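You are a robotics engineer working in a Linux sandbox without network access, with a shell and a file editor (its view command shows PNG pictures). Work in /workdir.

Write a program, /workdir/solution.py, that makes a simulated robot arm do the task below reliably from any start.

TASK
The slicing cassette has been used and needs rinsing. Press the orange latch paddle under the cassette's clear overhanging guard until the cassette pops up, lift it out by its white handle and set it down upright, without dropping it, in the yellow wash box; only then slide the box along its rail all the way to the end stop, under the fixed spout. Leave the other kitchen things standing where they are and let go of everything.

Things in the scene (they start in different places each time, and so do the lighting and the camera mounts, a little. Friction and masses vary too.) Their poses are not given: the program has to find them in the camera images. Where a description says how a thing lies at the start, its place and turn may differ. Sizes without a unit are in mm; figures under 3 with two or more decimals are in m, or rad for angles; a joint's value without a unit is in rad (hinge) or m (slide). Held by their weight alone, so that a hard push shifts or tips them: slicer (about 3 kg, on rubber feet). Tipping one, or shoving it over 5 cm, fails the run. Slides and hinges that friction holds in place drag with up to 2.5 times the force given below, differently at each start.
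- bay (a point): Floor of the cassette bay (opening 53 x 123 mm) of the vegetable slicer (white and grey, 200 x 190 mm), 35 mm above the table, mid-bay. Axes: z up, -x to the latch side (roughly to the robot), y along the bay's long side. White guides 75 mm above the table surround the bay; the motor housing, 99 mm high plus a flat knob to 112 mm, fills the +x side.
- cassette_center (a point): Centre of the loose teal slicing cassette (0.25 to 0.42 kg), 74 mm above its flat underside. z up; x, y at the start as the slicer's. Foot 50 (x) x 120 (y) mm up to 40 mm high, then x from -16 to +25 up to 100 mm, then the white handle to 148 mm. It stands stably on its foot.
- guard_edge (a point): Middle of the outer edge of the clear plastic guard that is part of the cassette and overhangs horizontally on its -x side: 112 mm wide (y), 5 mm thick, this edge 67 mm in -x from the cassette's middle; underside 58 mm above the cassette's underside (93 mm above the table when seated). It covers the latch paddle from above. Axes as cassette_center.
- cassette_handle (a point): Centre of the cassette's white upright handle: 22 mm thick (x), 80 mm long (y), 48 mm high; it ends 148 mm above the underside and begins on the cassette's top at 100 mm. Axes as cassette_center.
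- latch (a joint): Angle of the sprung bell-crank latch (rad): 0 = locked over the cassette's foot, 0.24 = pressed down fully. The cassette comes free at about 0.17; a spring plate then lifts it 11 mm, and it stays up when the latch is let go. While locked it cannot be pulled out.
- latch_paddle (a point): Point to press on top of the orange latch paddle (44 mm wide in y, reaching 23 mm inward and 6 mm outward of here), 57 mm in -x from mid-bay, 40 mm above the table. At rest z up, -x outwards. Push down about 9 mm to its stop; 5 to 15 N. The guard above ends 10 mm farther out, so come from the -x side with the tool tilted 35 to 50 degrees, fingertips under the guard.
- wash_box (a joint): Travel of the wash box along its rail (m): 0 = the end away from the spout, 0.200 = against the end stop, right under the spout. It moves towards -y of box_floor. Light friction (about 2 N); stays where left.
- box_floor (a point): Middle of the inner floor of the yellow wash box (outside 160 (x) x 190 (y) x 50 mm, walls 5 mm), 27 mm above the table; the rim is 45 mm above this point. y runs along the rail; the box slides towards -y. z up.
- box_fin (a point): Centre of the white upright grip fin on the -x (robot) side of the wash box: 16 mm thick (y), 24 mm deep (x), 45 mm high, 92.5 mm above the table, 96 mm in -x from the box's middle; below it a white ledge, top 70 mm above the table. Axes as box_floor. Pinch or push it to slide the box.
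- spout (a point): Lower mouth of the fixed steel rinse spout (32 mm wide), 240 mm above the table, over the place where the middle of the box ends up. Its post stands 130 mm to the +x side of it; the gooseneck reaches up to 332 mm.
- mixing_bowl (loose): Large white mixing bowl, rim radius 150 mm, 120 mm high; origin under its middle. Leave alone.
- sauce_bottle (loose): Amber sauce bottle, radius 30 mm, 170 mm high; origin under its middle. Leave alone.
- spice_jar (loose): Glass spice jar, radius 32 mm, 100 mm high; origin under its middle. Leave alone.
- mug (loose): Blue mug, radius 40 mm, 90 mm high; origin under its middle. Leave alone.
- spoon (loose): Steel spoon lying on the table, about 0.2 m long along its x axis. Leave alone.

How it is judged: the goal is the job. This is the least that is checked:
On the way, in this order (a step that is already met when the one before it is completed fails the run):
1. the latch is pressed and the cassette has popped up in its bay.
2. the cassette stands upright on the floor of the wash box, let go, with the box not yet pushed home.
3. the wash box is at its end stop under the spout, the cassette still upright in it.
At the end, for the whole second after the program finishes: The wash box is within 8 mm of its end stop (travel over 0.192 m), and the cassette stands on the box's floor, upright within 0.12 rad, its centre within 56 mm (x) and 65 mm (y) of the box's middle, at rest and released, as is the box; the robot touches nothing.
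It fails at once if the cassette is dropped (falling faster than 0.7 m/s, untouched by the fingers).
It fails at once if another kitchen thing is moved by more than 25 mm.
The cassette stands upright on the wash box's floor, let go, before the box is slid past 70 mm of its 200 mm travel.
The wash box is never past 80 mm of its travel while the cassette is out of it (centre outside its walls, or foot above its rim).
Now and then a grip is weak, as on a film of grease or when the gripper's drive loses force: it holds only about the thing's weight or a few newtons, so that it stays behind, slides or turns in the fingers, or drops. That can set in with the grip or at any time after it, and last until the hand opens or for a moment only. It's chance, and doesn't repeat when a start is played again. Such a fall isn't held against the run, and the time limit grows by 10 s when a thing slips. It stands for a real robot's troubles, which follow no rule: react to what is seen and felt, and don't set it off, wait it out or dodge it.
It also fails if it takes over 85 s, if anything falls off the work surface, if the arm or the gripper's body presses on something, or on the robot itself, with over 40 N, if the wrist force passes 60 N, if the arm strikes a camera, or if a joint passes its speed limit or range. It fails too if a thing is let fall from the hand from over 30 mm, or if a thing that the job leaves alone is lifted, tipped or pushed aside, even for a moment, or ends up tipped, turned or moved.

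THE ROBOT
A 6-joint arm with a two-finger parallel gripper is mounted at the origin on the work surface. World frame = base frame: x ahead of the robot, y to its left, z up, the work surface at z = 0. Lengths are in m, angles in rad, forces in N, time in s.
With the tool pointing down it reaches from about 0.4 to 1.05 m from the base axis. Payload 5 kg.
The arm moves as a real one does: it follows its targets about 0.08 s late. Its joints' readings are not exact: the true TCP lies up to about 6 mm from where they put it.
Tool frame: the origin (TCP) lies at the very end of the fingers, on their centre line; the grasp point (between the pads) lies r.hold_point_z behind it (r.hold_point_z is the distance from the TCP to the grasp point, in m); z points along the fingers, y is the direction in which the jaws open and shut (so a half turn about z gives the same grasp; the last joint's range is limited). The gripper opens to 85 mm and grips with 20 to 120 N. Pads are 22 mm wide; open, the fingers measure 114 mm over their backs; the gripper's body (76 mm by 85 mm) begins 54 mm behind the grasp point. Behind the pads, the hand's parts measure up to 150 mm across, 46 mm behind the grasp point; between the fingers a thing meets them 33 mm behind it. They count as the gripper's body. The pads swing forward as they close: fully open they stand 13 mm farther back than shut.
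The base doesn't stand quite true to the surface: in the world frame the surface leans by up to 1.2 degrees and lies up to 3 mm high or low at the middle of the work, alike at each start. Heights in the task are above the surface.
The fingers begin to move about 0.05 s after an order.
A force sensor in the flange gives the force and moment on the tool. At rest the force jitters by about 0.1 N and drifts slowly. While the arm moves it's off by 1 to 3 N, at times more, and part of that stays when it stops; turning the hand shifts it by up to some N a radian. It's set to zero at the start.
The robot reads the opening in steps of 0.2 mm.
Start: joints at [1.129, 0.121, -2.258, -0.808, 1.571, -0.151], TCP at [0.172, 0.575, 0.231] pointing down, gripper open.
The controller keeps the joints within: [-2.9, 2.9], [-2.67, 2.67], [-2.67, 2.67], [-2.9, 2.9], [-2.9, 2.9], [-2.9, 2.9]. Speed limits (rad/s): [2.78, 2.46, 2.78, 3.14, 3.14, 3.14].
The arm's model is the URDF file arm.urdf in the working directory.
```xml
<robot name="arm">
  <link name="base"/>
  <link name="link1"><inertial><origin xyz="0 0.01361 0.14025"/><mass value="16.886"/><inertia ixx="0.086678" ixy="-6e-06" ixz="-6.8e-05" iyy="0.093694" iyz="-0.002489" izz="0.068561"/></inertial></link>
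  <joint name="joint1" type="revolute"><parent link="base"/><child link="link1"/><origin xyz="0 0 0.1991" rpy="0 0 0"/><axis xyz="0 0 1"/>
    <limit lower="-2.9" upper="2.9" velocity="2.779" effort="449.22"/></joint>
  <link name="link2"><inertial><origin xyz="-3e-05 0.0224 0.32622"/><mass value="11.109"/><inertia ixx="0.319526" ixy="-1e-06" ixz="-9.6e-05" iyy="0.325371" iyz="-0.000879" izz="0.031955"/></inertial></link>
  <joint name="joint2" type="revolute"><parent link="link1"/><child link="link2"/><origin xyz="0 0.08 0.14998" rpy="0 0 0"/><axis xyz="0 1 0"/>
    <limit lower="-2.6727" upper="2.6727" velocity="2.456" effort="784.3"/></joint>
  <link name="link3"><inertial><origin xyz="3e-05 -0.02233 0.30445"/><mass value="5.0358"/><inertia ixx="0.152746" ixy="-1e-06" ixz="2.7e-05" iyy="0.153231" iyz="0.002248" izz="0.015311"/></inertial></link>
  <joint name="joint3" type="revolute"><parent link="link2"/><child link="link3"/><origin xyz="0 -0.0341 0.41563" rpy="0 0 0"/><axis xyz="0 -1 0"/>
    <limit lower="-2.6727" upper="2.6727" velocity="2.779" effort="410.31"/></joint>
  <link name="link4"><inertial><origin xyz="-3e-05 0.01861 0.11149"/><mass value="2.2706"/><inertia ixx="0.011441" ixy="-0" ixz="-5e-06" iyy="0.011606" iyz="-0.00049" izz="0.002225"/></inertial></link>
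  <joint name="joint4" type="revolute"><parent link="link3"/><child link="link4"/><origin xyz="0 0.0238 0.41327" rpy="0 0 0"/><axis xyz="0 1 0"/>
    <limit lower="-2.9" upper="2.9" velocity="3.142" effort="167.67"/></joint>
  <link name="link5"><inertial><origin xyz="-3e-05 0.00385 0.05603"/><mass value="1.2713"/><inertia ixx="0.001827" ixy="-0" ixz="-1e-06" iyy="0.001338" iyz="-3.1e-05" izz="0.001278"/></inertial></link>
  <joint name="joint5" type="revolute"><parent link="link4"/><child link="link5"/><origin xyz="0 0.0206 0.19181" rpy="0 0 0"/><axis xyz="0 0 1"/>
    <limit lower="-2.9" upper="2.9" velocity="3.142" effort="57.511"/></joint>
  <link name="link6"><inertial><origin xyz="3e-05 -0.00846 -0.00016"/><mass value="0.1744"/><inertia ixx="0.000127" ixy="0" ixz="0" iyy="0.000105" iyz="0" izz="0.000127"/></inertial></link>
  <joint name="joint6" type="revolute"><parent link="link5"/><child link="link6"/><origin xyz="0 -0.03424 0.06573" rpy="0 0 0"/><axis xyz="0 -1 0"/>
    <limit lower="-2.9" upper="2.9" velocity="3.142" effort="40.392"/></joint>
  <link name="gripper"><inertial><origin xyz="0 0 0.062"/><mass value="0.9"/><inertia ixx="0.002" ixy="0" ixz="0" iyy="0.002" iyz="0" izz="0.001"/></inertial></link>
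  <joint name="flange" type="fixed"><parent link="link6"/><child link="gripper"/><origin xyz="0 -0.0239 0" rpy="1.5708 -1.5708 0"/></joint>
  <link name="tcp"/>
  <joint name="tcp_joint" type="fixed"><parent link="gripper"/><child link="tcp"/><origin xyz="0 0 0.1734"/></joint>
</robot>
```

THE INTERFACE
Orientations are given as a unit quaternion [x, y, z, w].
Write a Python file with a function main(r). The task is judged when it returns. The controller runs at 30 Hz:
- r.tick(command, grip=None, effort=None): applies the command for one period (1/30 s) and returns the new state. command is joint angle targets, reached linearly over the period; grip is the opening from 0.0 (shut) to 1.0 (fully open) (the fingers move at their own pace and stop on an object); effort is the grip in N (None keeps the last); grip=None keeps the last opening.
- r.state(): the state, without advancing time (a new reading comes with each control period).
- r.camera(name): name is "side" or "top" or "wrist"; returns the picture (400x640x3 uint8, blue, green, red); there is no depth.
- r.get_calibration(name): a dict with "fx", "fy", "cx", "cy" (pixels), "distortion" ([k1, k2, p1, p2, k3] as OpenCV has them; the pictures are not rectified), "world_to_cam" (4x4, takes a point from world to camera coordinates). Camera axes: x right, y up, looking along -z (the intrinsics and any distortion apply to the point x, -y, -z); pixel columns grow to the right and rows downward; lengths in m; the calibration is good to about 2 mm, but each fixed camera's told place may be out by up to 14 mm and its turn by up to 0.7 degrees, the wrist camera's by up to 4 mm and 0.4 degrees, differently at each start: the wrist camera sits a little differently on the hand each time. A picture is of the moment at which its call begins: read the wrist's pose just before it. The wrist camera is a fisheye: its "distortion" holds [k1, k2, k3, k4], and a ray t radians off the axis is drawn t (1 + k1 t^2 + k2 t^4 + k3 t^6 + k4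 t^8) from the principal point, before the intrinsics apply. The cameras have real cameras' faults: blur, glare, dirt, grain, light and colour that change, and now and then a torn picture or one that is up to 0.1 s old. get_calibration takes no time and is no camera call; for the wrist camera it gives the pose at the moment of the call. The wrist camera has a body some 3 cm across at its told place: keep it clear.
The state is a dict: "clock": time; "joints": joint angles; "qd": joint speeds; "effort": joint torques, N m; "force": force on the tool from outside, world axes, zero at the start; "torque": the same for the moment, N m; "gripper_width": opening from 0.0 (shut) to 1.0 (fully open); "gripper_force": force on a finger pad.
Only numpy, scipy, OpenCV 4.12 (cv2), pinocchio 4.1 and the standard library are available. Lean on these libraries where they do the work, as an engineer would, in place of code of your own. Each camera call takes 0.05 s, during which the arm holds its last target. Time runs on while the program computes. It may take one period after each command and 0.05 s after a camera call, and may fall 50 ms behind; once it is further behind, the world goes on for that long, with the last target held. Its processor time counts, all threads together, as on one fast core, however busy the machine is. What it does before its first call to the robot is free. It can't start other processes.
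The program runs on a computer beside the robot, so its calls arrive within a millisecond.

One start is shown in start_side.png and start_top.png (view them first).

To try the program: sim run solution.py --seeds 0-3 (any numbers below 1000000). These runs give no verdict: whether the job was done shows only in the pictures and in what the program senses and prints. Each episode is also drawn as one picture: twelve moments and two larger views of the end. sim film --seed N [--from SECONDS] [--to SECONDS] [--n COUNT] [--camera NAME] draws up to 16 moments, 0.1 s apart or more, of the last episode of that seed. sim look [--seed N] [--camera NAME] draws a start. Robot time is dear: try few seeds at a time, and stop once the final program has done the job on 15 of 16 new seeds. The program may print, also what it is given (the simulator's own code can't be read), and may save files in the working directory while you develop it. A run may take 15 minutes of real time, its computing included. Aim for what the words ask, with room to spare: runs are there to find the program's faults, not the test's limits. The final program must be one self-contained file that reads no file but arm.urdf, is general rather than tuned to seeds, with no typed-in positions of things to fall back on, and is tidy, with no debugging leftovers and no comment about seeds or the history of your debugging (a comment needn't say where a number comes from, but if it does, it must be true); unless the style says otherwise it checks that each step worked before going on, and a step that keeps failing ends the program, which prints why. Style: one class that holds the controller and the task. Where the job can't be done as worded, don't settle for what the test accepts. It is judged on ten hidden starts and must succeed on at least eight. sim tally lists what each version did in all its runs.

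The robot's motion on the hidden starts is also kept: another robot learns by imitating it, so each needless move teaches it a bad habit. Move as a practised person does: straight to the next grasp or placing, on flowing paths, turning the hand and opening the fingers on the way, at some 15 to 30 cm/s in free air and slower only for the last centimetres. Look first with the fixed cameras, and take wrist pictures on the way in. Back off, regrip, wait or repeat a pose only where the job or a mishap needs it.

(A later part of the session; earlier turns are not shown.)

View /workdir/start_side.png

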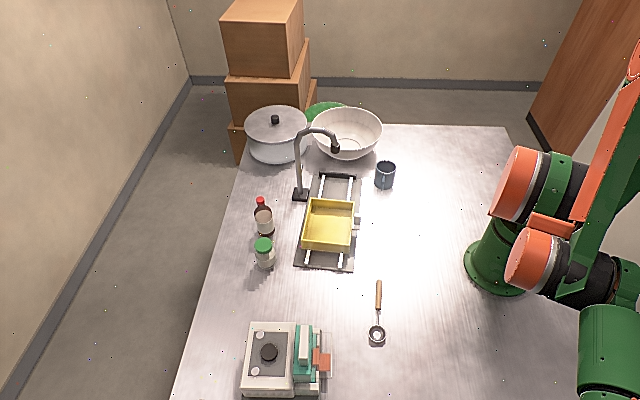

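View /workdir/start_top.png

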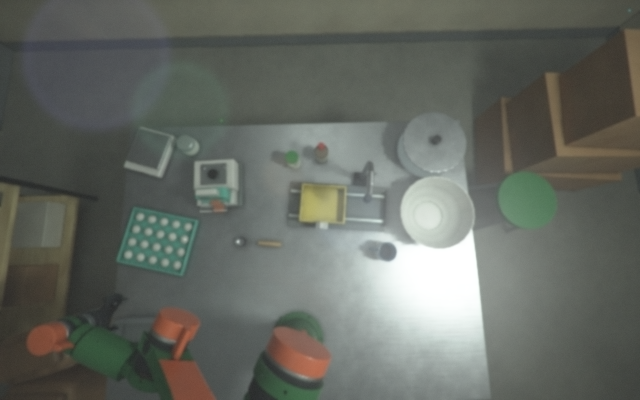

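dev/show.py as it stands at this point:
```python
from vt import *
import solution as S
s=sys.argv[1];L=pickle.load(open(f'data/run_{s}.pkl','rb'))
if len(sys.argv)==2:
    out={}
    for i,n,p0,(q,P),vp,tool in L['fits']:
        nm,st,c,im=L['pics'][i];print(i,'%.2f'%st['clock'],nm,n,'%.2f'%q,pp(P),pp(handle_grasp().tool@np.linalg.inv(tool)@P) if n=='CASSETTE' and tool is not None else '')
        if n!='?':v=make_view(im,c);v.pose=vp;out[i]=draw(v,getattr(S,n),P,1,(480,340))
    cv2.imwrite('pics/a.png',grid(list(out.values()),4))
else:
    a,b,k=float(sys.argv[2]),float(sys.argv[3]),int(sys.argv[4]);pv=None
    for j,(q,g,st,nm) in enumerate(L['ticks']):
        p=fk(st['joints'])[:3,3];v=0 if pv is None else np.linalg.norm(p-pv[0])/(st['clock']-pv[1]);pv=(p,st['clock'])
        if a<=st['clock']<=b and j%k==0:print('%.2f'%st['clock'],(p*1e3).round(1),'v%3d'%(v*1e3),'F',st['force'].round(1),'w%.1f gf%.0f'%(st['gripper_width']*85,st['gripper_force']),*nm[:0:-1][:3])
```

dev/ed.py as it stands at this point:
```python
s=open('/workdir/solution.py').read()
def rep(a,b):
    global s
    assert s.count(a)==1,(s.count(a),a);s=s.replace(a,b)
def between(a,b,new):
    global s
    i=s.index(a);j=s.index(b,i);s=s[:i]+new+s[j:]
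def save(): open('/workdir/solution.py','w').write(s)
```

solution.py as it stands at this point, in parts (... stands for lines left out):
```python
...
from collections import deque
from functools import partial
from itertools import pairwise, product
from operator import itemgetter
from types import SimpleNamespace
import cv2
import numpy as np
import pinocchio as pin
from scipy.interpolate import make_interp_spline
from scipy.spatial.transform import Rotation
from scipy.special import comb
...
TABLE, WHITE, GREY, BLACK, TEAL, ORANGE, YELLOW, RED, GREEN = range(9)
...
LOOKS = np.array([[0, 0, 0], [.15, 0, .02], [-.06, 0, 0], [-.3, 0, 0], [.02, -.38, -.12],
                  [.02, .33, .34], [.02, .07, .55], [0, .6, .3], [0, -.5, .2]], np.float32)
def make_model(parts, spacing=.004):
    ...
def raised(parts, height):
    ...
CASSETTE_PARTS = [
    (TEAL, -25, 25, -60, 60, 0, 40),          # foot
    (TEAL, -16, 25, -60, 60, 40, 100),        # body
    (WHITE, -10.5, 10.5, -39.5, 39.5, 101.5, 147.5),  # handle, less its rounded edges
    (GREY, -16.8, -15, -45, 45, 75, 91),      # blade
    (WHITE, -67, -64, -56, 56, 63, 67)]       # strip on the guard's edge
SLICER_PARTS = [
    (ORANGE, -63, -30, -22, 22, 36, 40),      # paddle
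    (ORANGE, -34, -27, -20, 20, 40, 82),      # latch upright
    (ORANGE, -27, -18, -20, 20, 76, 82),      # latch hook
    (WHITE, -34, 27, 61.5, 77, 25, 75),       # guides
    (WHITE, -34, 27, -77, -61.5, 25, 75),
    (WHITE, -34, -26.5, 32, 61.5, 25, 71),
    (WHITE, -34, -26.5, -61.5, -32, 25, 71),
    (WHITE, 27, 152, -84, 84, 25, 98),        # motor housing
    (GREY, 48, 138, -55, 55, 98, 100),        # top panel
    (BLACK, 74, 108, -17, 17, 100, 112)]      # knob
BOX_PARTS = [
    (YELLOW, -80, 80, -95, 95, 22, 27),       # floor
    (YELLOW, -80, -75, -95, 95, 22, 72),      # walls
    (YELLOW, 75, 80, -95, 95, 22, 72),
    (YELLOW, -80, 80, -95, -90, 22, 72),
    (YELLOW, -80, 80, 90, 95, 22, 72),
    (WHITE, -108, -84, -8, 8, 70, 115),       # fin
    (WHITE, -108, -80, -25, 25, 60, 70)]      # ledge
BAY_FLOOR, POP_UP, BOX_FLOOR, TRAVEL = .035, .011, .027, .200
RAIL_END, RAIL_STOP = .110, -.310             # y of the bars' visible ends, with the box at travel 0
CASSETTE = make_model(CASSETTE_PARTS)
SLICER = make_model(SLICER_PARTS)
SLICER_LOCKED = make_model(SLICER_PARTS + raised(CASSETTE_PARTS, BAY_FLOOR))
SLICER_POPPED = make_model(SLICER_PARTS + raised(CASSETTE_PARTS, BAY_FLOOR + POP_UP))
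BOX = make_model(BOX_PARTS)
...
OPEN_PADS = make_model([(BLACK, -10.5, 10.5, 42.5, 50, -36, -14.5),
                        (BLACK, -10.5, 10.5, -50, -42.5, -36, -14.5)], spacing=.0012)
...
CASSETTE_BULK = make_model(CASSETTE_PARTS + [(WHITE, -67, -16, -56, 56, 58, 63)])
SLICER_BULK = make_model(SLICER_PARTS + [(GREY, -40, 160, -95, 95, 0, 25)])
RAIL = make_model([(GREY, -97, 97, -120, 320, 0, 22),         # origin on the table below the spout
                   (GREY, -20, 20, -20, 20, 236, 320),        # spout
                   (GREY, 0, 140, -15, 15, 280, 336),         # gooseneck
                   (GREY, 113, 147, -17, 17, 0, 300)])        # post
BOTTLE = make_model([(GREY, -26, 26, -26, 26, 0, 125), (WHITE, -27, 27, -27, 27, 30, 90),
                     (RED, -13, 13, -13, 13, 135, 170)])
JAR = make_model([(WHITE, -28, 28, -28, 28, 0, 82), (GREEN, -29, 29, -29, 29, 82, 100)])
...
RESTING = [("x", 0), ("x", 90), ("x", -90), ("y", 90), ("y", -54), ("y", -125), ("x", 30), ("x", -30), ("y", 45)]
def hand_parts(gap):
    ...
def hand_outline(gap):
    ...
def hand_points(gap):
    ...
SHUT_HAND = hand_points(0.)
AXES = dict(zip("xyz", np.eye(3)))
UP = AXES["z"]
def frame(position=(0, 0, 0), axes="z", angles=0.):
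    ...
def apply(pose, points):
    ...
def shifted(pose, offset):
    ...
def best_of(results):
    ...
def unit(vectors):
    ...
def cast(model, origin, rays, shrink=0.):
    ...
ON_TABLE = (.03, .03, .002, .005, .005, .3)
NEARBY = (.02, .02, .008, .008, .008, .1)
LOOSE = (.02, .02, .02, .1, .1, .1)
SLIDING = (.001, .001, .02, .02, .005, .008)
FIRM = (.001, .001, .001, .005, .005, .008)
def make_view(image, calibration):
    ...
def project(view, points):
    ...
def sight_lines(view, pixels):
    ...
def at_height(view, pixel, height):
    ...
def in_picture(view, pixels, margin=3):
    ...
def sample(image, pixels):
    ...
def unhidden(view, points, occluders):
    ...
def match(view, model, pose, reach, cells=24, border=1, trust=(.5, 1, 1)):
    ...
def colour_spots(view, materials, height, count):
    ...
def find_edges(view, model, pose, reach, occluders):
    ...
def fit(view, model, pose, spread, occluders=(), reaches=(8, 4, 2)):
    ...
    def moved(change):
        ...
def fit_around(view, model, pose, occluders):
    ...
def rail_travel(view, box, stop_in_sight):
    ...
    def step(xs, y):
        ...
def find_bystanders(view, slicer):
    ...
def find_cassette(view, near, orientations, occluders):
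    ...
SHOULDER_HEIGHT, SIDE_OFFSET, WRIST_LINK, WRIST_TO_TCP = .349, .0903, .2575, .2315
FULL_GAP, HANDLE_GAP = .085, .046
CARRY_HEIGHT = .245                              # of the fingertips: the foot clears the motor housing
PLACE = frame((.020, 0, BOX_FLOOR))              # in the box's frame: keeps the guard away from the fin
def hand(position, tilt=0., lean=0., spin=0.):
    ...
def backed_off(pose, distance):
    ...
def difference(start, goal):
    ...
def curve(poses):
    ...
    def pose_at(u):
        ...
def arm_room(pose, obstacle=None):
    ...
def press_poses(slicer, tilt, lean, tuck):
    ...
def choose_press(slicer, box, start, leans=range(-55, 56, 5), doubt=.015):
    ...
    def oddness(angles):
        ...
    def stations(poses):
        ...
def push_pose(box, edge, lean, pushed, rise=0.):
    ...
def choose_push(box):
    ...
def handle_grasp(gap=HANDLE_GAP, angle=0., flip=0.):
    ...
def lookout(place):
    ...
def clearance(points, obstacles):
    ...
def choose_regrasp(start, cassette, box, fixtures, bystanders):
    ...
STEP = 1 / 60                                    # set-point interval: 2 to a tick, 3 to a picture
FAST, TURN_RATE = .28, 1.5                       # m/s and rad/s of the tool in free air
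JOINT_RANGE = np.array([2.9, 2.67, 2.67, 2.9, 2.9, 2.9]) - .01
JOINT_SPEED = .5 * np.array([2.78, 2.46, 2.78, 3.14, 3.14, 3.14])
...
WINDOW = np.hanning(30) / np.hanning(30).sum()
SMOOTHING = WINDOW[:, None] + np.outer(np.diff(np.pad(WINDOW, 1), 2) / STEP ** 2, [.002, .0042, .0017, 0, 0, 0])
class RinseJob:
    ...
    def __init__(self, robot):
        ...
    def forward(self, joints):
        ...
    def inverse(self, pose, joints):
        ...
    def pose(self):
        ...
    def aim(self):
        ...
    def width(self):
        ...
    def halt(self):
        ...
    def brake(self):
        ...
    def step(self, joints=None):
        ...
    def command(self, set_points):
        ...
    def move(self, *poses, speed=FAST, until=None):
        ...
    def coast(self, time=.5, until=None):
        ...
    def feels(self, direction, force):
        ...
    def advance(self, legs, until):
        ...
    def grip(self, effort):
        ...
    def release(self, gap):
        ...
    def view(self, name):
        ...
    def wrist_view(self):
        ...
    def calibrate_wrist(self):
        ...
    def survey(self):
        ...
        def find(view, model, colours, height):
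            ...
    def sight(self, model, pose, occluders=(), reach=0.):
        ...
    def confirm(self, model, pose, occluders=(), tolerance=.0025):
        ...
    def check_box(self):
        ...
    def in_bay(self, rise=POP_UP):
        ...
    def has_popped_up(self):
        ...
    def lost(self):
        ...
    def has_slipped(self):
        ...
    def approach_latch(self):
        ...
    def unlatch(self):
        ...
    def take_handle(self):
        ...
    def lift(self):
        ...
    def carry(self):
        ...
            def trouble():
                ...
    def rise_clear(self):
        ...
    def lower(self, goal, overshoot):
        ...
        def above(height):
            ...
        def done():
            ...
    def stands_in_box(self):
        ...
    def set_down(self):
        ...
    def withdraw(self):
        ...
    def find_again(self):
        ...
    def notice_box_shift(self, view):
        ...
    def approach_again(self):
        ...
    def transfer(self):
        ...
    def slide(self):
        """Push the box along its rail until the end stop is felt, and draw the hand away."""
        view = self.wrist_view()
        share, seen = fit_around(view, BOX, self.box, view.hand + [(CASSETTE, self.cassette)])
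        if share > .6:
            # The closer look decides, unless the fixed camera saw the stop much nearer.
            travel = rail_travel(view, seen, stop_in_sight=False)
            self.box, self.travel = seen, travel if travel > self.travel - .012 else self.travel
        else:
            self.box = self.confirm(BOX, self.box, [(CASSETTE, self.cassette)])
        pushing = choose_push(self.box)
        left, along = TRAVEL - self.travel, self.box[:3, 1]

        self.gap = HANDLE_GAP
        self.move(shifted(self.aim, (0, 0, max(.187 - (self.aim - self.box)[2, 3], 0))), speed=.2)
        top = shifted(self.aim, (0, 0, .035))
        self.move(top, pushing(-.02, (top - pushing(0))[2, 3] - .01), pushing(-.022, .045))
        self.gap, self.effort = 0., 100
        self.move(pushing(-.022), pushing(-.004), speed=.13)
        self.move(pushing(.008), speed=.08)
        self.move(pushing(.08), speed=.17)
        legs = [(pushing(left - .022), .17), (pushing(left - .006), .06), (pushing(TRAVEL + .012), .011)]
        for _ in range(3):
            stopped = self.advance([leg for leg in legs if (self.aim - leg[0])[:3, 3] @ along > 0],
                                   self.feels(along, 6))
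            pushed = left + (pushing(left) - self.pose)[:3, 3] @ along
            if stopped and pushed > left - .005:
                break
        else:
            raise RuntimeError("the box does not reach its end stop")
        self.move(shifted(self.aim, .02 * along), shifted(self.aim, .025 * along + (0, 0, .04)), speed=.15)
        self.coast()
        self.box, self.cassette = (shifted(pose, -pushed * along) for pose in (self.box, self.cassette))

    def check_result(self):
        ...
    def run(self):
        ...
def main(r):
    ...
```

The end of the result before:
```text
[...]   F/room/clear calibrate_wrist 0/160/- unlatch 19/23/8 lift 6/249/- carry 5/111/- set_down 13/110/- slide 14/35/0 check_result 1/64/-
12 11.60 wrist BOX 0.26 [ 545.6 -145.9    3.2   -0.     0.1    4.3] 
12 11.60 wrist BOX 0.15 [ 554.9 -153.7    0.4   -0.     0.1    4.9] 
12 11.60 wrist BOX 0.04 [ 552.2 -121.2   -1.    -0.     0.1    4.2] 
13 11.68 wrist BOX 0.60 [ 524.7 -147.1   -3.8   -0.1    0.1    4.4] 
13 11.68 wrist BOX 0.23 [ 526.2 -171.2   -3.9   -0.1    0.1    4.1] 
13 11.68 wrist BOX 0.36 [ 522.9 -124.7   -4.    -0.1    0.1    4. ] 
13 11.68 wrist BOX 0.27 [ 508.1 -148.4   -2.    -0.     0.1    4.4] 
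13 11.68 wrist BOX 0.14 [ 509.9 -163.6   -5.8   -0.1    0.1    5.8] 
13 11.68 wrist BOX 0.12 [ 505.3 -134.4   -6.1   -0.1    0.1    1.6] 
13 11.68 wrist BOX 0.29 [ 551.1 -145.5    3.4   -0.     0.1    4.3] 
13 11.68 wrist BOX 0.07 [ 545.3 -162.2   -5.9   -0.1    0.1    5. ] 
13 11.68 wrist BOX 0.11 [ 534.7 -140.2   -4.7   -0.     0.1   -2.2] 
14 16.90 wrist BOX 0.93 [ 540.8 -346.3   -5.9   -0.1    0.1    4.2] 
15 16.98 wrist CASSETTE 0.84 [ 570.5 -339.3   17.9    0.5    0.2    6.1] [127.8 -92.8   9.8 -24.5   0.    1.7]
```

```bash
cd /workdir; python3 dev/show.py 2015 | awk '$5>0.5' | tail -24; python3 dev/show.py 2015 8.8 18.5 5
```

View /workdir/pics/film_68_2015.png

```text
3 2.22 wrist SLICER_LOCKED 0.78 [611.9 349.7  -6.1  -0.1   0.   26.8] 
4 2.47 wrist SLICER_LOCKED 0.87 [611.5 349.7  -6.8  -0.3   0.1  27. ] 
5 4.95 wrist SLICER 0.77 [612.  349.1  -5.   -0.3  -0.1  27.1] 
5 4.95 wrist SLICER_POPPED 0.70 [612.4 349.5  -6.8  -0.8   0.4  27. ] 
6 5.93 wrist SLICER_POPPED 0.79 [610.9 350.1  -6.8  -0.6   0.5  26.6] 
7 7.18 wrist CASSETTE 0.62 [611.5 350.9  53.8  -0.7   0.5  26.6] [ 0.4  0.   0.  -0.   0.  -0. ]
7 7.18 wrist CASSETTE 0.54 [611.8 350.3  54.1  -1.1   0.3  26.6] [ 0.4 -0.6  0.3 -0.5  0.  -0. ]
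8 9.27 wrist BOX 0.56 [ 523.  -149.3   -3.1    0.1    0.1    5.4] 
8 9.27 wrist BOX 0.62 [ 522.3 -149.1   -1.5    0.1    0.1    5.7] 
8 9.27 wrist BOX 0.59 [ 521.7 -148.9   -1.9    0.1    0.1    5.7] 
8 9.27 wrist BOX 0.56 [ 520.6 -149.1   -0.5    0.1    0.1    6. ] 
9 9.42 wrist BOX 0.56 [ 519.5 -146.6   -1.3    0.     0.1    5. ] 
9 9.42 wrist BOX 0.62 [ 526.4 -145.2   -0.2    0.     0.1    5.6] 
9 9.42 wrist BOX 0.70 [ 529.9 -145.8   -0.6   -0.     0.1    4.8] 
9 9.42 wrist BOX 0.55 [ 531.5 -145.9   -0.2    0.     0.1    4.7] 
10 9.83 wrist CASSETTE 0.74 [ 551.7 -141.9   75.1    0.     0.     4.7] [ 0.6  0.2 -0.1  0.  -0.1 -0. ]
10 9.83 wrist CASSETTE 0.70 [ 551.6 -142.    74.8   -0.     0.1    4.7] [ 0.6  0.1 -0.4 -0.  -0.  -0. ]
10 9.83 wrist CASSETTE 0.70 [ 551.6 -142.    74.6   -0.1    0.     4.7] [ 0.6  0.  -0.5 -0.1 -0.  -0. ]
10 9.83 wrist CASSETTE 0.68 [ 551.6 -142.    74.3   -0.1    0.1    4.7] [ 0.6  0.  -0.9 -0.1 -0.  -0. ]
11 11.52 wrist BOX 0.58 [ 524.7 -147.1   -3.8   -0.1    0.1    4.5] 
12 11.60 wrist BOX 0.59 [ 524.7 -147.1   -3.7   -0.     0.1    4.4] 
13 11.68 wrist BOX 0.60 [ 524.7 -147.1   -3.8   -0.1    0.1    4.4] 
14 16.90 wrist BOX 0.93 [ 540.8 -346.3   -5.9   -0.1    0.1    4.2] 
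15 16.98 wrist CASSETTE 0.84 [ 570.5 -339.3   17.9    0.5    0.2    6.1] [127.8 -92.8   9.8 -24.5   0.    1.7]
8.93 [546.5 -12.7 238.1] v278 F [ 0.8 -1.  -3.9] w21.4 gf43 transfer:1062 carry:939 move:695
9.10 [547.7 -58.  236.9] v266 F [ 0.3 -1.4 -2.9] w21.4 gf43 transfer:1062 carry:939 move:695
9.27 [550.3 -98.  233.9] v220 F [ 0.8 -0.  -1.8] w21.4 gf43 transfer:1062 carry:940 check_box:811
9.53 [ 554.5 -136.6  213.7] v121 F [-0.4 -0.7 -1.9] w21.4 gf43 transfer:1062 set_down:985 lower:965
9.70 [ 553.3 -141.5  195.5] v123 F [ 1.2 -0.8 -3. ] w21.4 gf43 transfer:1062 set_down:985 lower:965
9.92 [ 551.1 -143.   177.5] v 69 F [ 0.4 -1.2 -2.8] w21.4 gf43 transfer:1062 set_down:985 lower:970
10.08 [ 550.5 -143.8  165.8] v 70 F [ 0.7 -0.1 -2.4] w21.4 gf43 transfer:1062 set_down:985 lower:970
10.25 [ 550.3 -144.   155. ] v 58 F [ 0.5  0.  -2.6] w21.4 gf43 transfer:1062 set_down:985 lower:970
10.42 [ 550.4 -144.2  146.5] v 46 F [ 0.2 -0.1 -2.3] w21.4 gf43 transfer:1062 set_down:985 lower:970
10.58 [ 550.1 -144.2  140.6] v 26 F [-0.  -0.4 -3.2] w21.4 gf43 transfer:1062 set_down:985 lower:970
10.75 [ 550.1 -144.2  138.3] v  7 F [ 0.2 -0.8 -2.7] w21.4 gf43 transfer:1062 set_down:985 lower:970
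10.92 [ 550.4 -144.3  137.2] v  9 F [ 0.2 -0.8 -2.7] w21.4 gf43 transfer:1062 set_down:985 lower:970
11.08 [ 550.1 -144.2  135. ] v 14 F [ 0.  -0.6 -2.3] w21.4 gf43 transfer:1062 set_down:985 lower:970
11.25 [ 550.  -144.1  132.9] v 10 F [ 0.4 -0.7 -2.5] w21.4 gf43 transfer:1062 set_down:985 lower:970
11.42 [ 550.3 -144.2  131.8] v  6 F [ 0.  -0.5 -0.2] w22.9 gf0 transfer:1062 set_down:992 release:733
11.68 [ 550.1 -144.1  131.8] v  2 F [ 0.1 -0.   0.6] w46.0 gf0 slide:1082 confirm:800 sight:789
11.90 [ 550.3 -144.3  137.2] v 67 F [ 0.1 -0.6 -0.6] w46.0 gf0 slide:1089 move:695
12.07 [ 548.6 -143.9  156.7] v153 F [ 0.8  0.1 -0.8] w46.0 gf0 slide:1089 move:695
12.23 [ 539.  -141.6  186.8] v206 F [1.7 0.  1.5] w46.0 gf0 slide:1089 move:695
12.40 [ 506.3 -131.2  200.7] v262 F [ 0.9 -0.7  0. ] w46.0 gf0 slide:1089 move:695
12.57 [ 463.8 -118.2  189.6] v274 F [-0.3 -0.5  1.1] w44.5 gf0 slide:1091 move:695
12.73 [ 435.6 -109.5  163.5] v208 F [ 0.5 -0.5  0.4] w20.3 gf0 slide:1091 move:695
12.90 [ 427.2 -108.5  135.4] v171 F [-0.1 -1.2  0.1] w0.0 gf0 slide:1091 move:695
13.07 [ 425.8 -111.6  110.8] v126 F [ 0.2 -0.5 -0.9] w0.0 gf0 slide:1093 move:695
13.23 [ 425.  -122.6   97.5] v102 F [-0.4  0.1 -0.4] w0.0 gf0 slide:1093 move:695
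13.40 [ 427.7 -143.4   96.6] v145 F [-0.1  2.6 -0.7] w-0.0 gf1 slide:1093 move:695
13.57 [ 430.9 -170.8  100. ] v173 F [ 0.1  2.4 -1. ] w0.0 gf1 slide:1096 advance:715 <genexpr>:715
13.73 [ 432.9 -199.2  100.6] v167 F [4.1 2.2 1.6] w0.0 gf2 slide:1096 advance:715 <genexpr>:715
13.90 [ 434.4 -226.9  100.6] v166 F [2.7 2.3 0.1] w0.0 gf1 slide:1096 advance:715 <genexpr>:715
14.07 [ 436.1 -255.1  101.9] v170 F [-0.8  2.7 -1.4] w0.0 gf1 slide:1096 advance:715 <genexpr>:715
14.23 [ 438.2 -282.7  103.6] v158 F [ 0.4  2.8 -1.6] w0.0 gf1 slide:1096 advance:715 <genexpr>:715
14.40 [ 439.9 -303.2  105. ] v 94 F [0.3 1.4 0.2] w0.0 gf1 slide:1096 advance:715 <genexpr>:715
14.57 [ 440.4 -312.6  105.2] v 38 F [1.7 2.4 0.4] w0.0 gf1 slide:1096 advance:715 <genexpr>:715
14.73 [ 440.7 -316.8  105.6] v 18 F [-0.1  0.9 -1.2] w0.0 gf1 slide:1096 advance:715 <genexpr>:715
14.90 [ 440.9 -318.8  105.7] v 10 F [-0.4  1.7 -0.2] w0.0 gf1 slide:1096 advance:715 <genexpr>:715
15.07 [ 441.1 -320.8  105.8] v 12 F [-0.   1.8 -1.4] w0.0 gf1 slide:1096 advance:715 <genexpr>:715
15.23 [ 441.2 -322.8  105.8] v 11 F [-0.1  0.9 -1. ] w0.0 gf1 slide:1096 advance:715 <genexpr>:715
15.40 [ 441.4 -324.7  105.9] v 11 F [-0.2  2.3 -1.1] w0.0 gf1 slide:1096 advance:715 <genexpr>:715
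15.57 [ 441.5 -326.6  106. ] v 10 F [-0.   1.8 -1.2] w0.0 gf1 slide:1096 advance:715 <genexpr>:715
15.73 [ 441.7 -328.4  106.1] v 10 F [-0.1  1.7 -1.1] w0.0 gf1 slide:1096 advance:715 <genexpr>:715
15.90 [ 441.8 -330.3  106.2] v 11 F [-0.3  1.5 -0.8] w0.0 gf1 slide:1096 advance:715 <genexpr>:715
16.07 [ 441.8 -331.5  106. ] v  4 F [ 0.5 12.9  3.2] w0.0 gf7 slide:1103 move:695
16.23 [ 441.9 -331.4  106.5] v 10 F [-0.8  6.3 -3.1] w0.0 gf2 slide:1103 move:695
16.40 [ 441.8 -326.1  112.5] v 85 F [ 0.3 -0.8 -0.7] w0.0 gf0 slide:1104 coast:703
16.57 [ 439.6 -311.5  126.5] v129 F [-0.1 -1.  -1. ] w0.0 gf0 slide:1104 coast:703
16.73 [ 439.6 -306.3  143.3] v 78 F [ 0.1  0.2 -0. ] w0.0 gf0 slide:1104 coast:703
16.90 [ 440.4 -307.   147.8] v  4 F [ 0.7 -0.4 -0.3] w0.0 gf0 check_result:1109 confirm:800 sight:789
```

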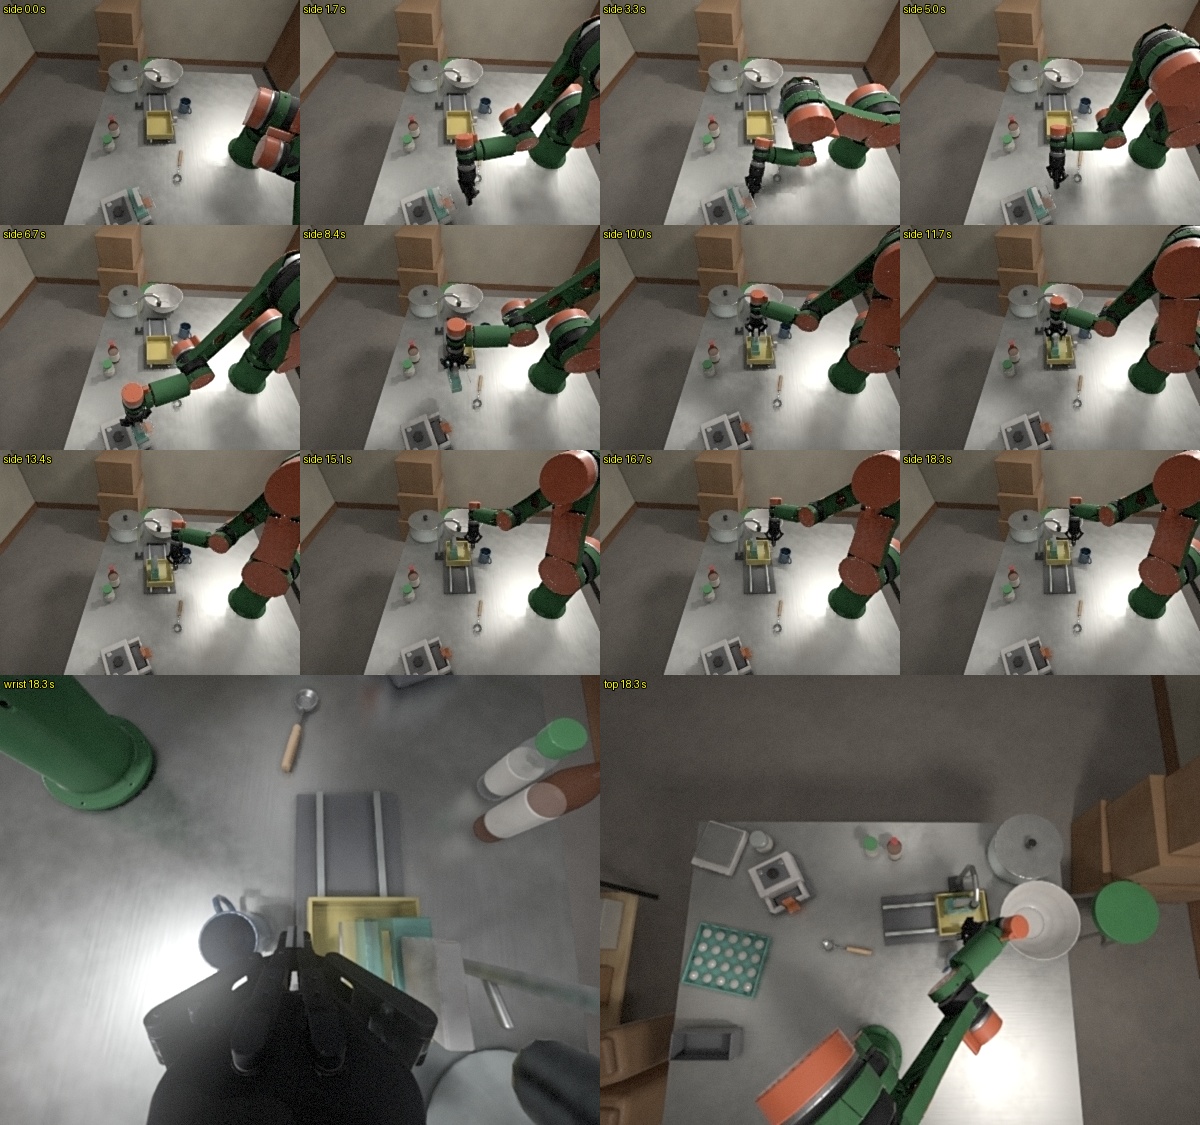

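```bash
cd /workdir/dev; python3 - <<'E'
from ed import *
rep('''        if share > .6:
            # The closer''','''        if share > .55:
            # The closer''')
save()
E
cd ..; md5sum solution.py; sim run solution.py --seeds 3000-3007
```

```text
2e314a2a88ce7981f578e8ca9bb6597b  solution.py
seed 3000: ran (16.52 s)
  peaks (forces smoothed over 0.04 s; joint_speed as a share of its limit): {'wrist_N': 22.32, 'joint_speed': 0.59}
  printed:
    Done: the cassette stands in the wash box, under the spout.
seed 3001: ran (17.12 s)
  peaks (forces smoothed over 0.04 s; joint_speed as a share of its limit): {'wrist_N': 20.06, 'joint_speed': 0.59}
  printed:
    Done: the cassette stands in the wash box, under the spout.
seed 3002: ran (15.75 s)
  peaks (forces smoothed over 0.04 s; joint_speed as a share of its limit): {'wrist_N': 31.35, 'joint_speed': 0.59}
  printed:
    Done: the cassette stands in the wash box, under the spout.
seed 3003: ran (18.72 s)
  peaks (forces smoothed over 0.04 s; joint_speed as a share of its limit): {'wrist_N': 25.94, 'joint_speed': 0.59}
  printed:
    Done: the cassette stands in the wash box, under the spout.
seed 3004: ran (19.43 s)
  peaks (forces smoothed over 0.04 s; joint_speed as a share of its limit): {'wrist_N': 22.29, 'joint_speed': 0.57}
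  printed:
    Done: the cassette stands in the wash box, under the spout.
seed 3005: ran (16.72 s)
  peaks (forces smoothed over 0.04 s; joint_speed as a share of its limit): {'wrist_N': 27.24, 'joint_speed': 0.59}
  printed:
    Done: the cassette stands in the wash box, under the spout.
seed 3006: ran (16.7 s)
  peaks (forces smoothed over 0.04 s; joint_speed as a share of its limit): {'wrist_N': 23.88, 'joint_speed': 0.59}
  printed:
    Done: the cassette stands in the wash box, under the spout.
seed 3007: ran (16.52 s)
  peaks (forces smoothed over 0.04 s; joint_speed as a share of its limit): {'wrist_N': 17.21, 'joint_speed': 0.59}
  printed:
    Done: the cassette stands in the wash box, under the spout.
seed 3000 drawn, picture: /workdir/pics/film_76_3000.png
seed 3001 drawn, picture: /workdir/pics/film_76_3001.png
seed 3002 drawn, picture: /workdir/pics/film_76_3002.png
seed 3003 drawn, picture: /workdir/pics/film_76_3003.png
seed 3004 drawn, picture: /workdir/pics/film_76_3004.png
seed 3005 drawn, picture: /workdir/pics/film_76_3005.png
seed 3006 drawn, picture: /workdir/pics/film_76_3006.png
seed 3007 drawn, picture: /workdir/pics/film_76_3007.png
8 run
```

```bash
cd /workdir; sim run solution.py --seeds 3008-3015 | grep -v drawn; sim tally | tail -2; python3 - <<'E'
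import cv2,glob,numpy as np
for k in (0,1):
    t=[]
    for s in range(3000+8*k,3008+8*k):
        im=cv2.imread(sorted(glob.glob(f'pics/film_*_{s}.png'))[-1])
        a=np.hstack([im[:225,:300],im[450:675,900:],cv2.resize(im[675:,:600],(300,225),interpolation=cv2.INTER_AREA)])
        cv2.putText(a,str(s),(100,18),0,.6,(0,255,255),2);t.append(a)
    cv2.imwrite(f'pics/end{k}.png',np.vstack([np.hstack(t[i:i+2]) for i in range(0,8,2)]))
E
```

```text
seed 3008: ran (16.97 s)
  peaks (forces smoothed over 0.04 s; joint_speed as a share of its limit): {'wrist_N': 19.31, 'joint_speed': 0.6}
  printed:
    Done: the cassette stands in the wash box, under the spout.
seed 3009: ran (16.33 s)
  peaks (forces smoothed over 0.04 s; joint_speed as a share of its limit): {'wrist_N': 24.09, 'joint_speed': 0.59}
  printed:
    Done: the cassette stands in the wash box, under the spout.
seed 3010: ran (15.78 s)
  peaks (forces smoothed over 0.04 s; joint_speed as a share of its limit): {'wrist_N': 24.82, 'joint_speed': 0.59}
  printed:
    Done: the cassette stands in the wash box, under the spout.
seed 3011: ran (16.68 s)
  peaks (forces smoothed over 0.04 s; joint_speed as a share of its limit): {'wrist_N': 24.15, 'joint_speed': 0.6}
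  printed:
    Done: the cassette stands in the wash box, under the spout.
seed 3012: ran (15.82 s)
  peaks (forces smoothed over 0.04 s; joint_speed as a share of its limit): {'wrist_N': 24.11, 'joint_speed': 0.59}
  printed:
    Done: the cassette stands in the wash box, under the spout.
seed 3013: ran (16.8 s)
  peaks (forces smoothed over 0.04 s; joint_speed as a share of its limit): {'wrist_N': 26.35, 'joint_speed': 0.59}
  printed:
    Done: the cassette stands in the wash box, under the spout.
seed 3014: ran (17.17 s)
  peaks (forces smoothed over 0.04 s; joint_speed as a share of its limit): {'wrist_N': 21.08, 'joint_speed': 0.59}
  printed:
    Done: the cassette stands in the wash box, under the spout.
seed 3015: ran (16.67 s)
  peaks (forces smoothed over 0.04 s; joint_speed as a share of its limit): {'wrist_N': 17.83, 'joint_speed': 0.59}
  printed:
    Done: the cassette stands in the wash box, under the spout.
8 run
version 31, dev/logged.py: 1 runs, on seeds 2015; peak wrist force 19 N, highest fall 1 mm, largest shift of a thing to be left alone 0 mm
version 32, solution.py as it stands: 16 runs, on seeds 3000-3015; peak wrist force 31 N, highest fall 1 mm, largest shift of a thing to be left alone 0 mm
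```

View /workdir/pics/end0.png

View /workdir/pics/end1.png

```bash
cd /workdir; sim film --seed 3003 --from 5.5 --to 11.5 --n 16 --camera wrist; sim film --seed 3004 --from 5.5 --to 11.5 --n 16 --camera wrist; grep -nE "seed|debug|pickle|open\(|print\(" solution.py; awk 'length>120' solution.py | wc -l; grep -n -B4 -A1 "^class RinseJob" solution.py
```

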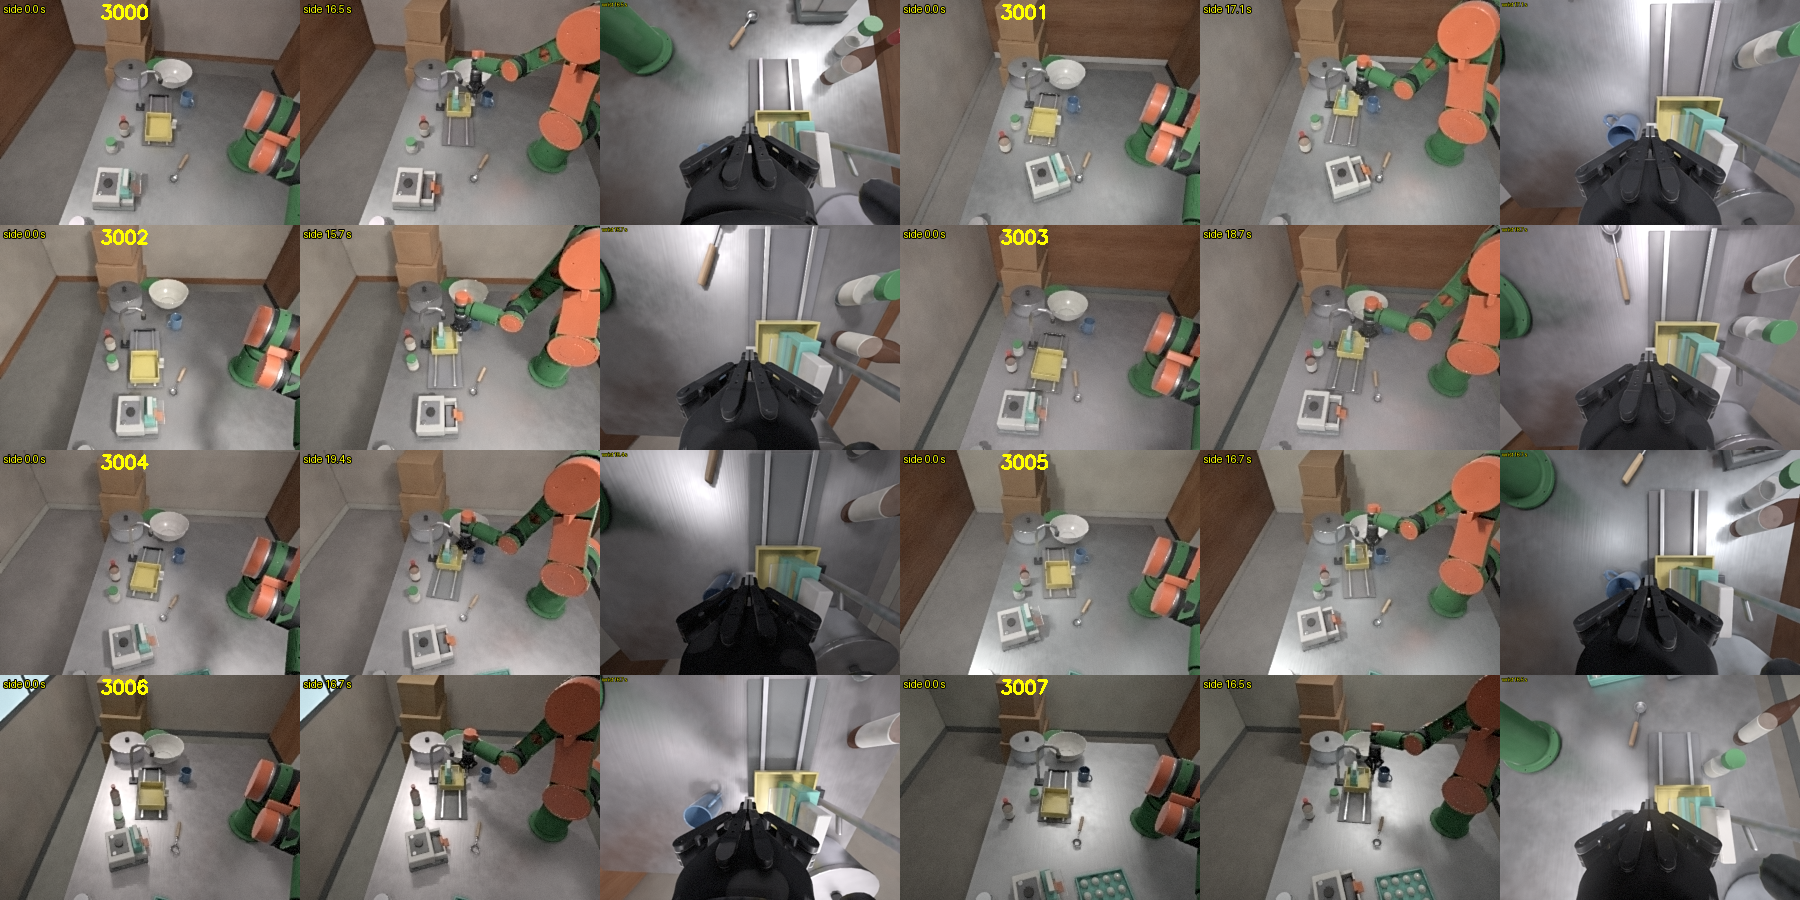

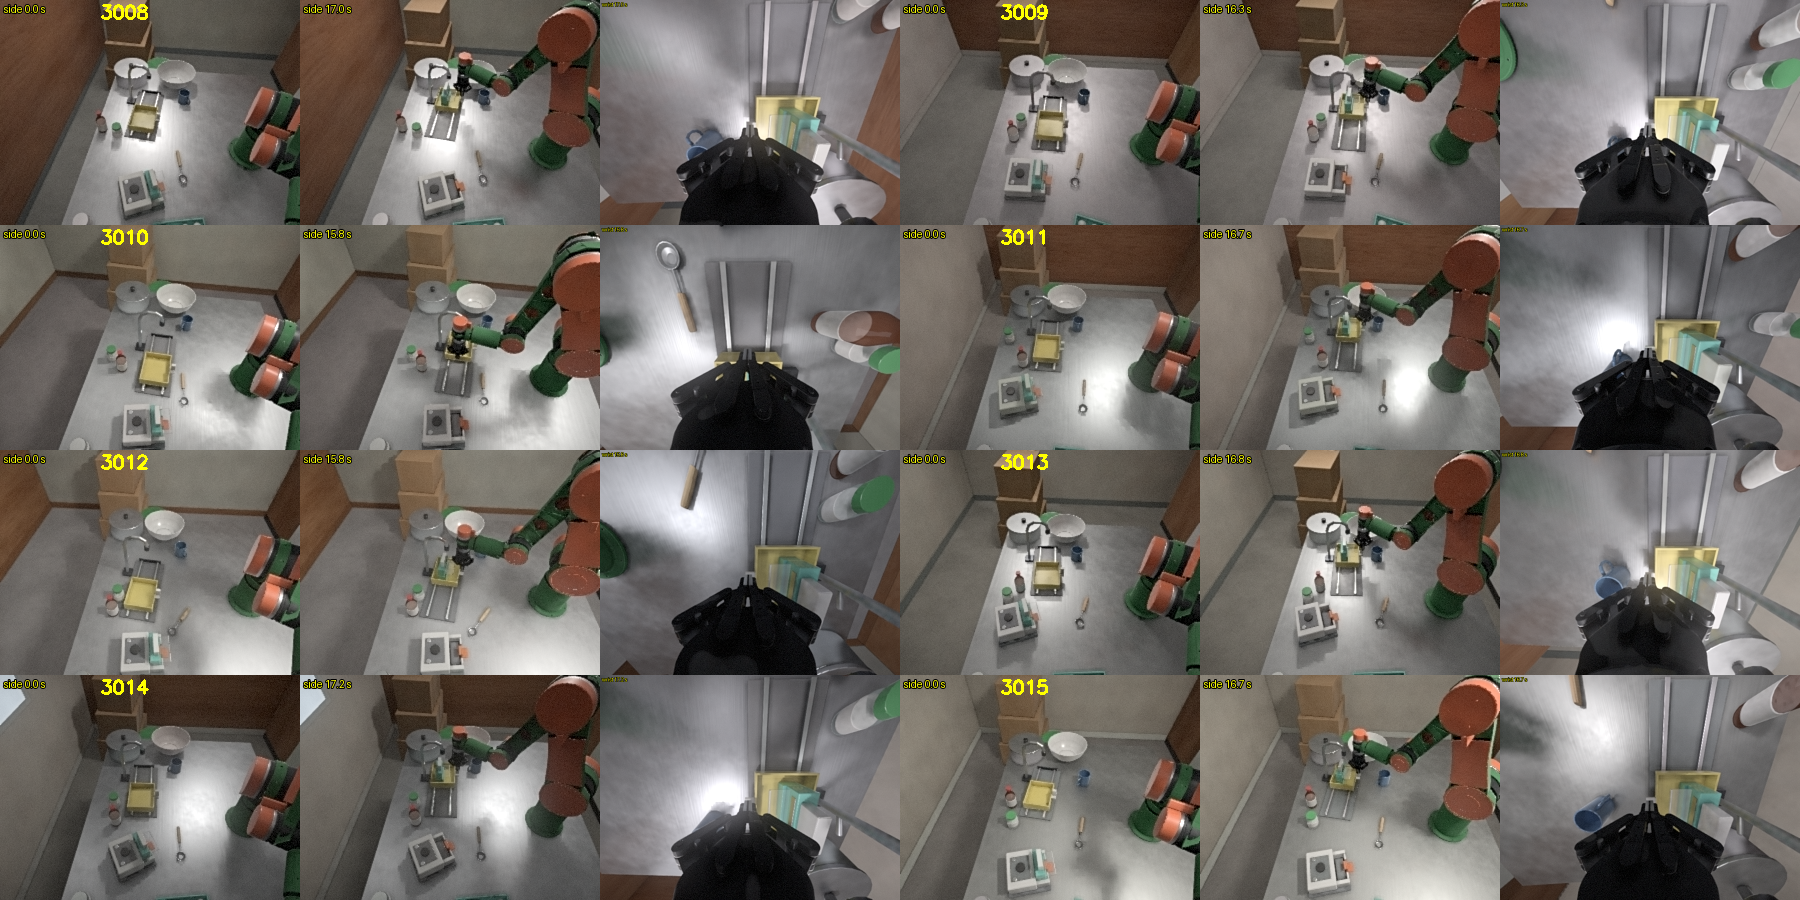

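```text
picture: /workdir/pics/part_2_3003.png
picture: /workdir/pics/part_3_3004.png
1066:            print("The cassette is not in the hand; looking for it.")
1125:            print("Done: the cassette stands in the wash box, under the spout.")
1127:            print(f"Stopped: {reason}.")
0
612-WINDOW = np.hanning(30) / np.hanning(30).sum()
613-SMOOTHING = WINDOW[:, None] + np.outer(np.diff(np.pad(WINDOW, 1), 2) / STEP ** 2, [.002, .0042, .0017, 0, 0, 0])
614-
615-
616:class RinseJob:
617-    """The arm's controller and the steps of the task."""
```

View /workdir/pics/part_2_3003.png

View /workdir/pics/part_3_3004.png

```bash
cd /workdir; p=$(sim film --seed 3010 --from 12 --to 15.7 --n 4 --camera top | awk '{print $2}'); cp $p pics/c3010.png
```

View /workdir/pics/c3010.png

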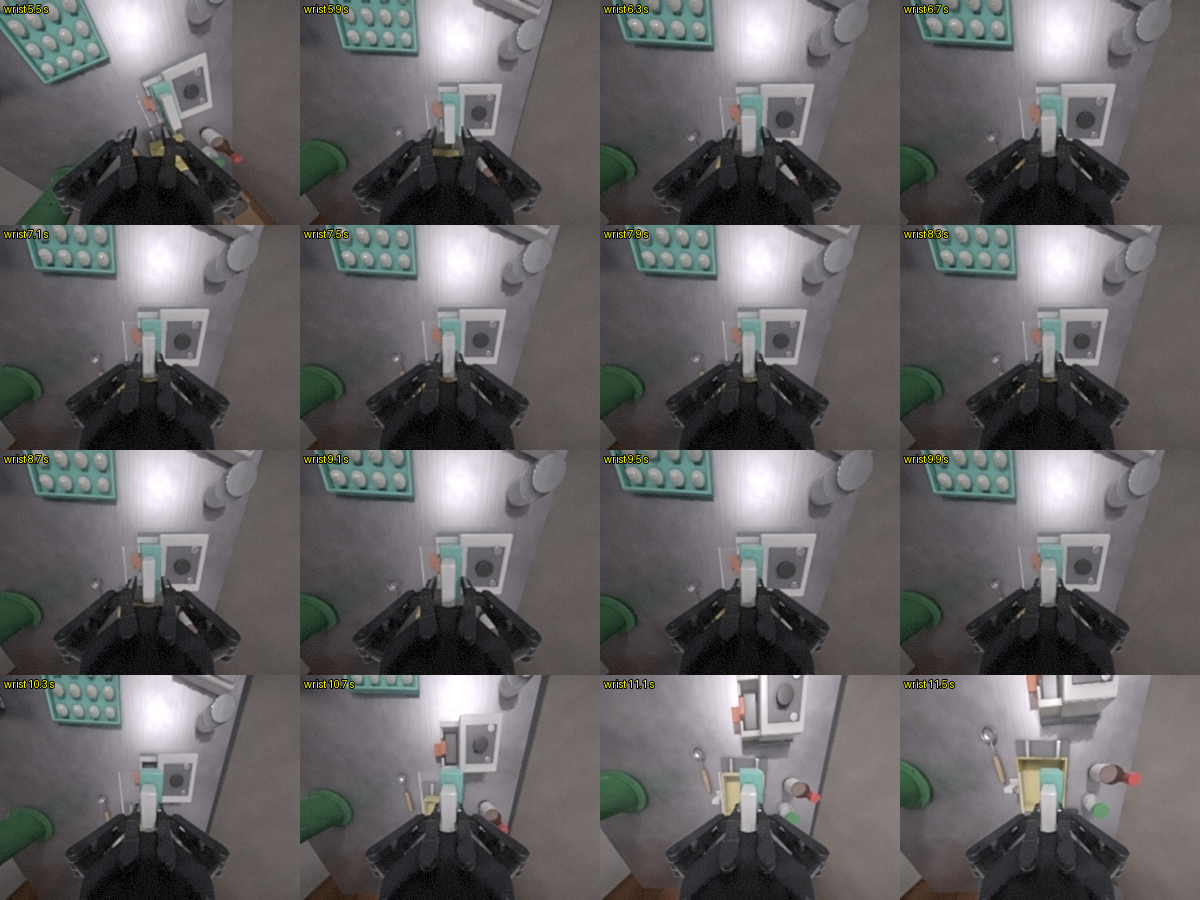

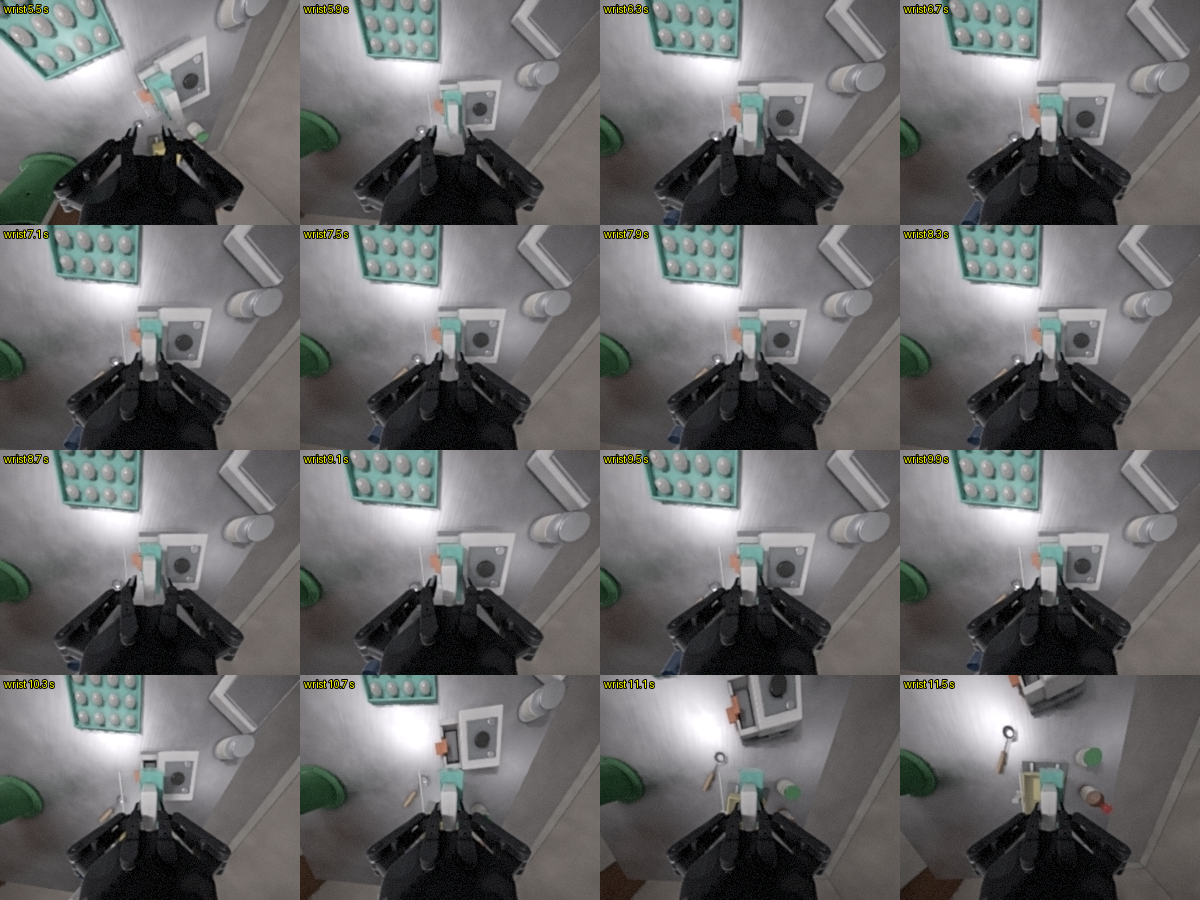

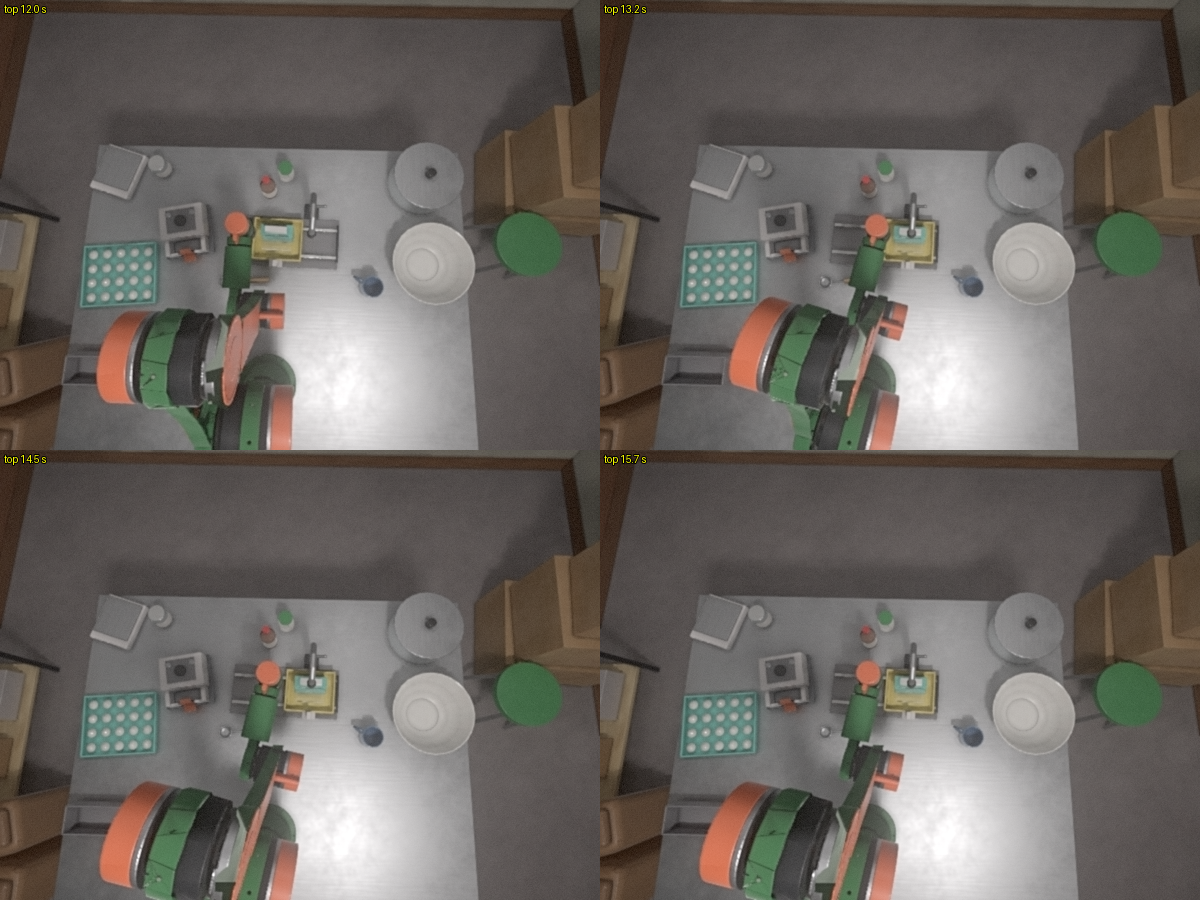

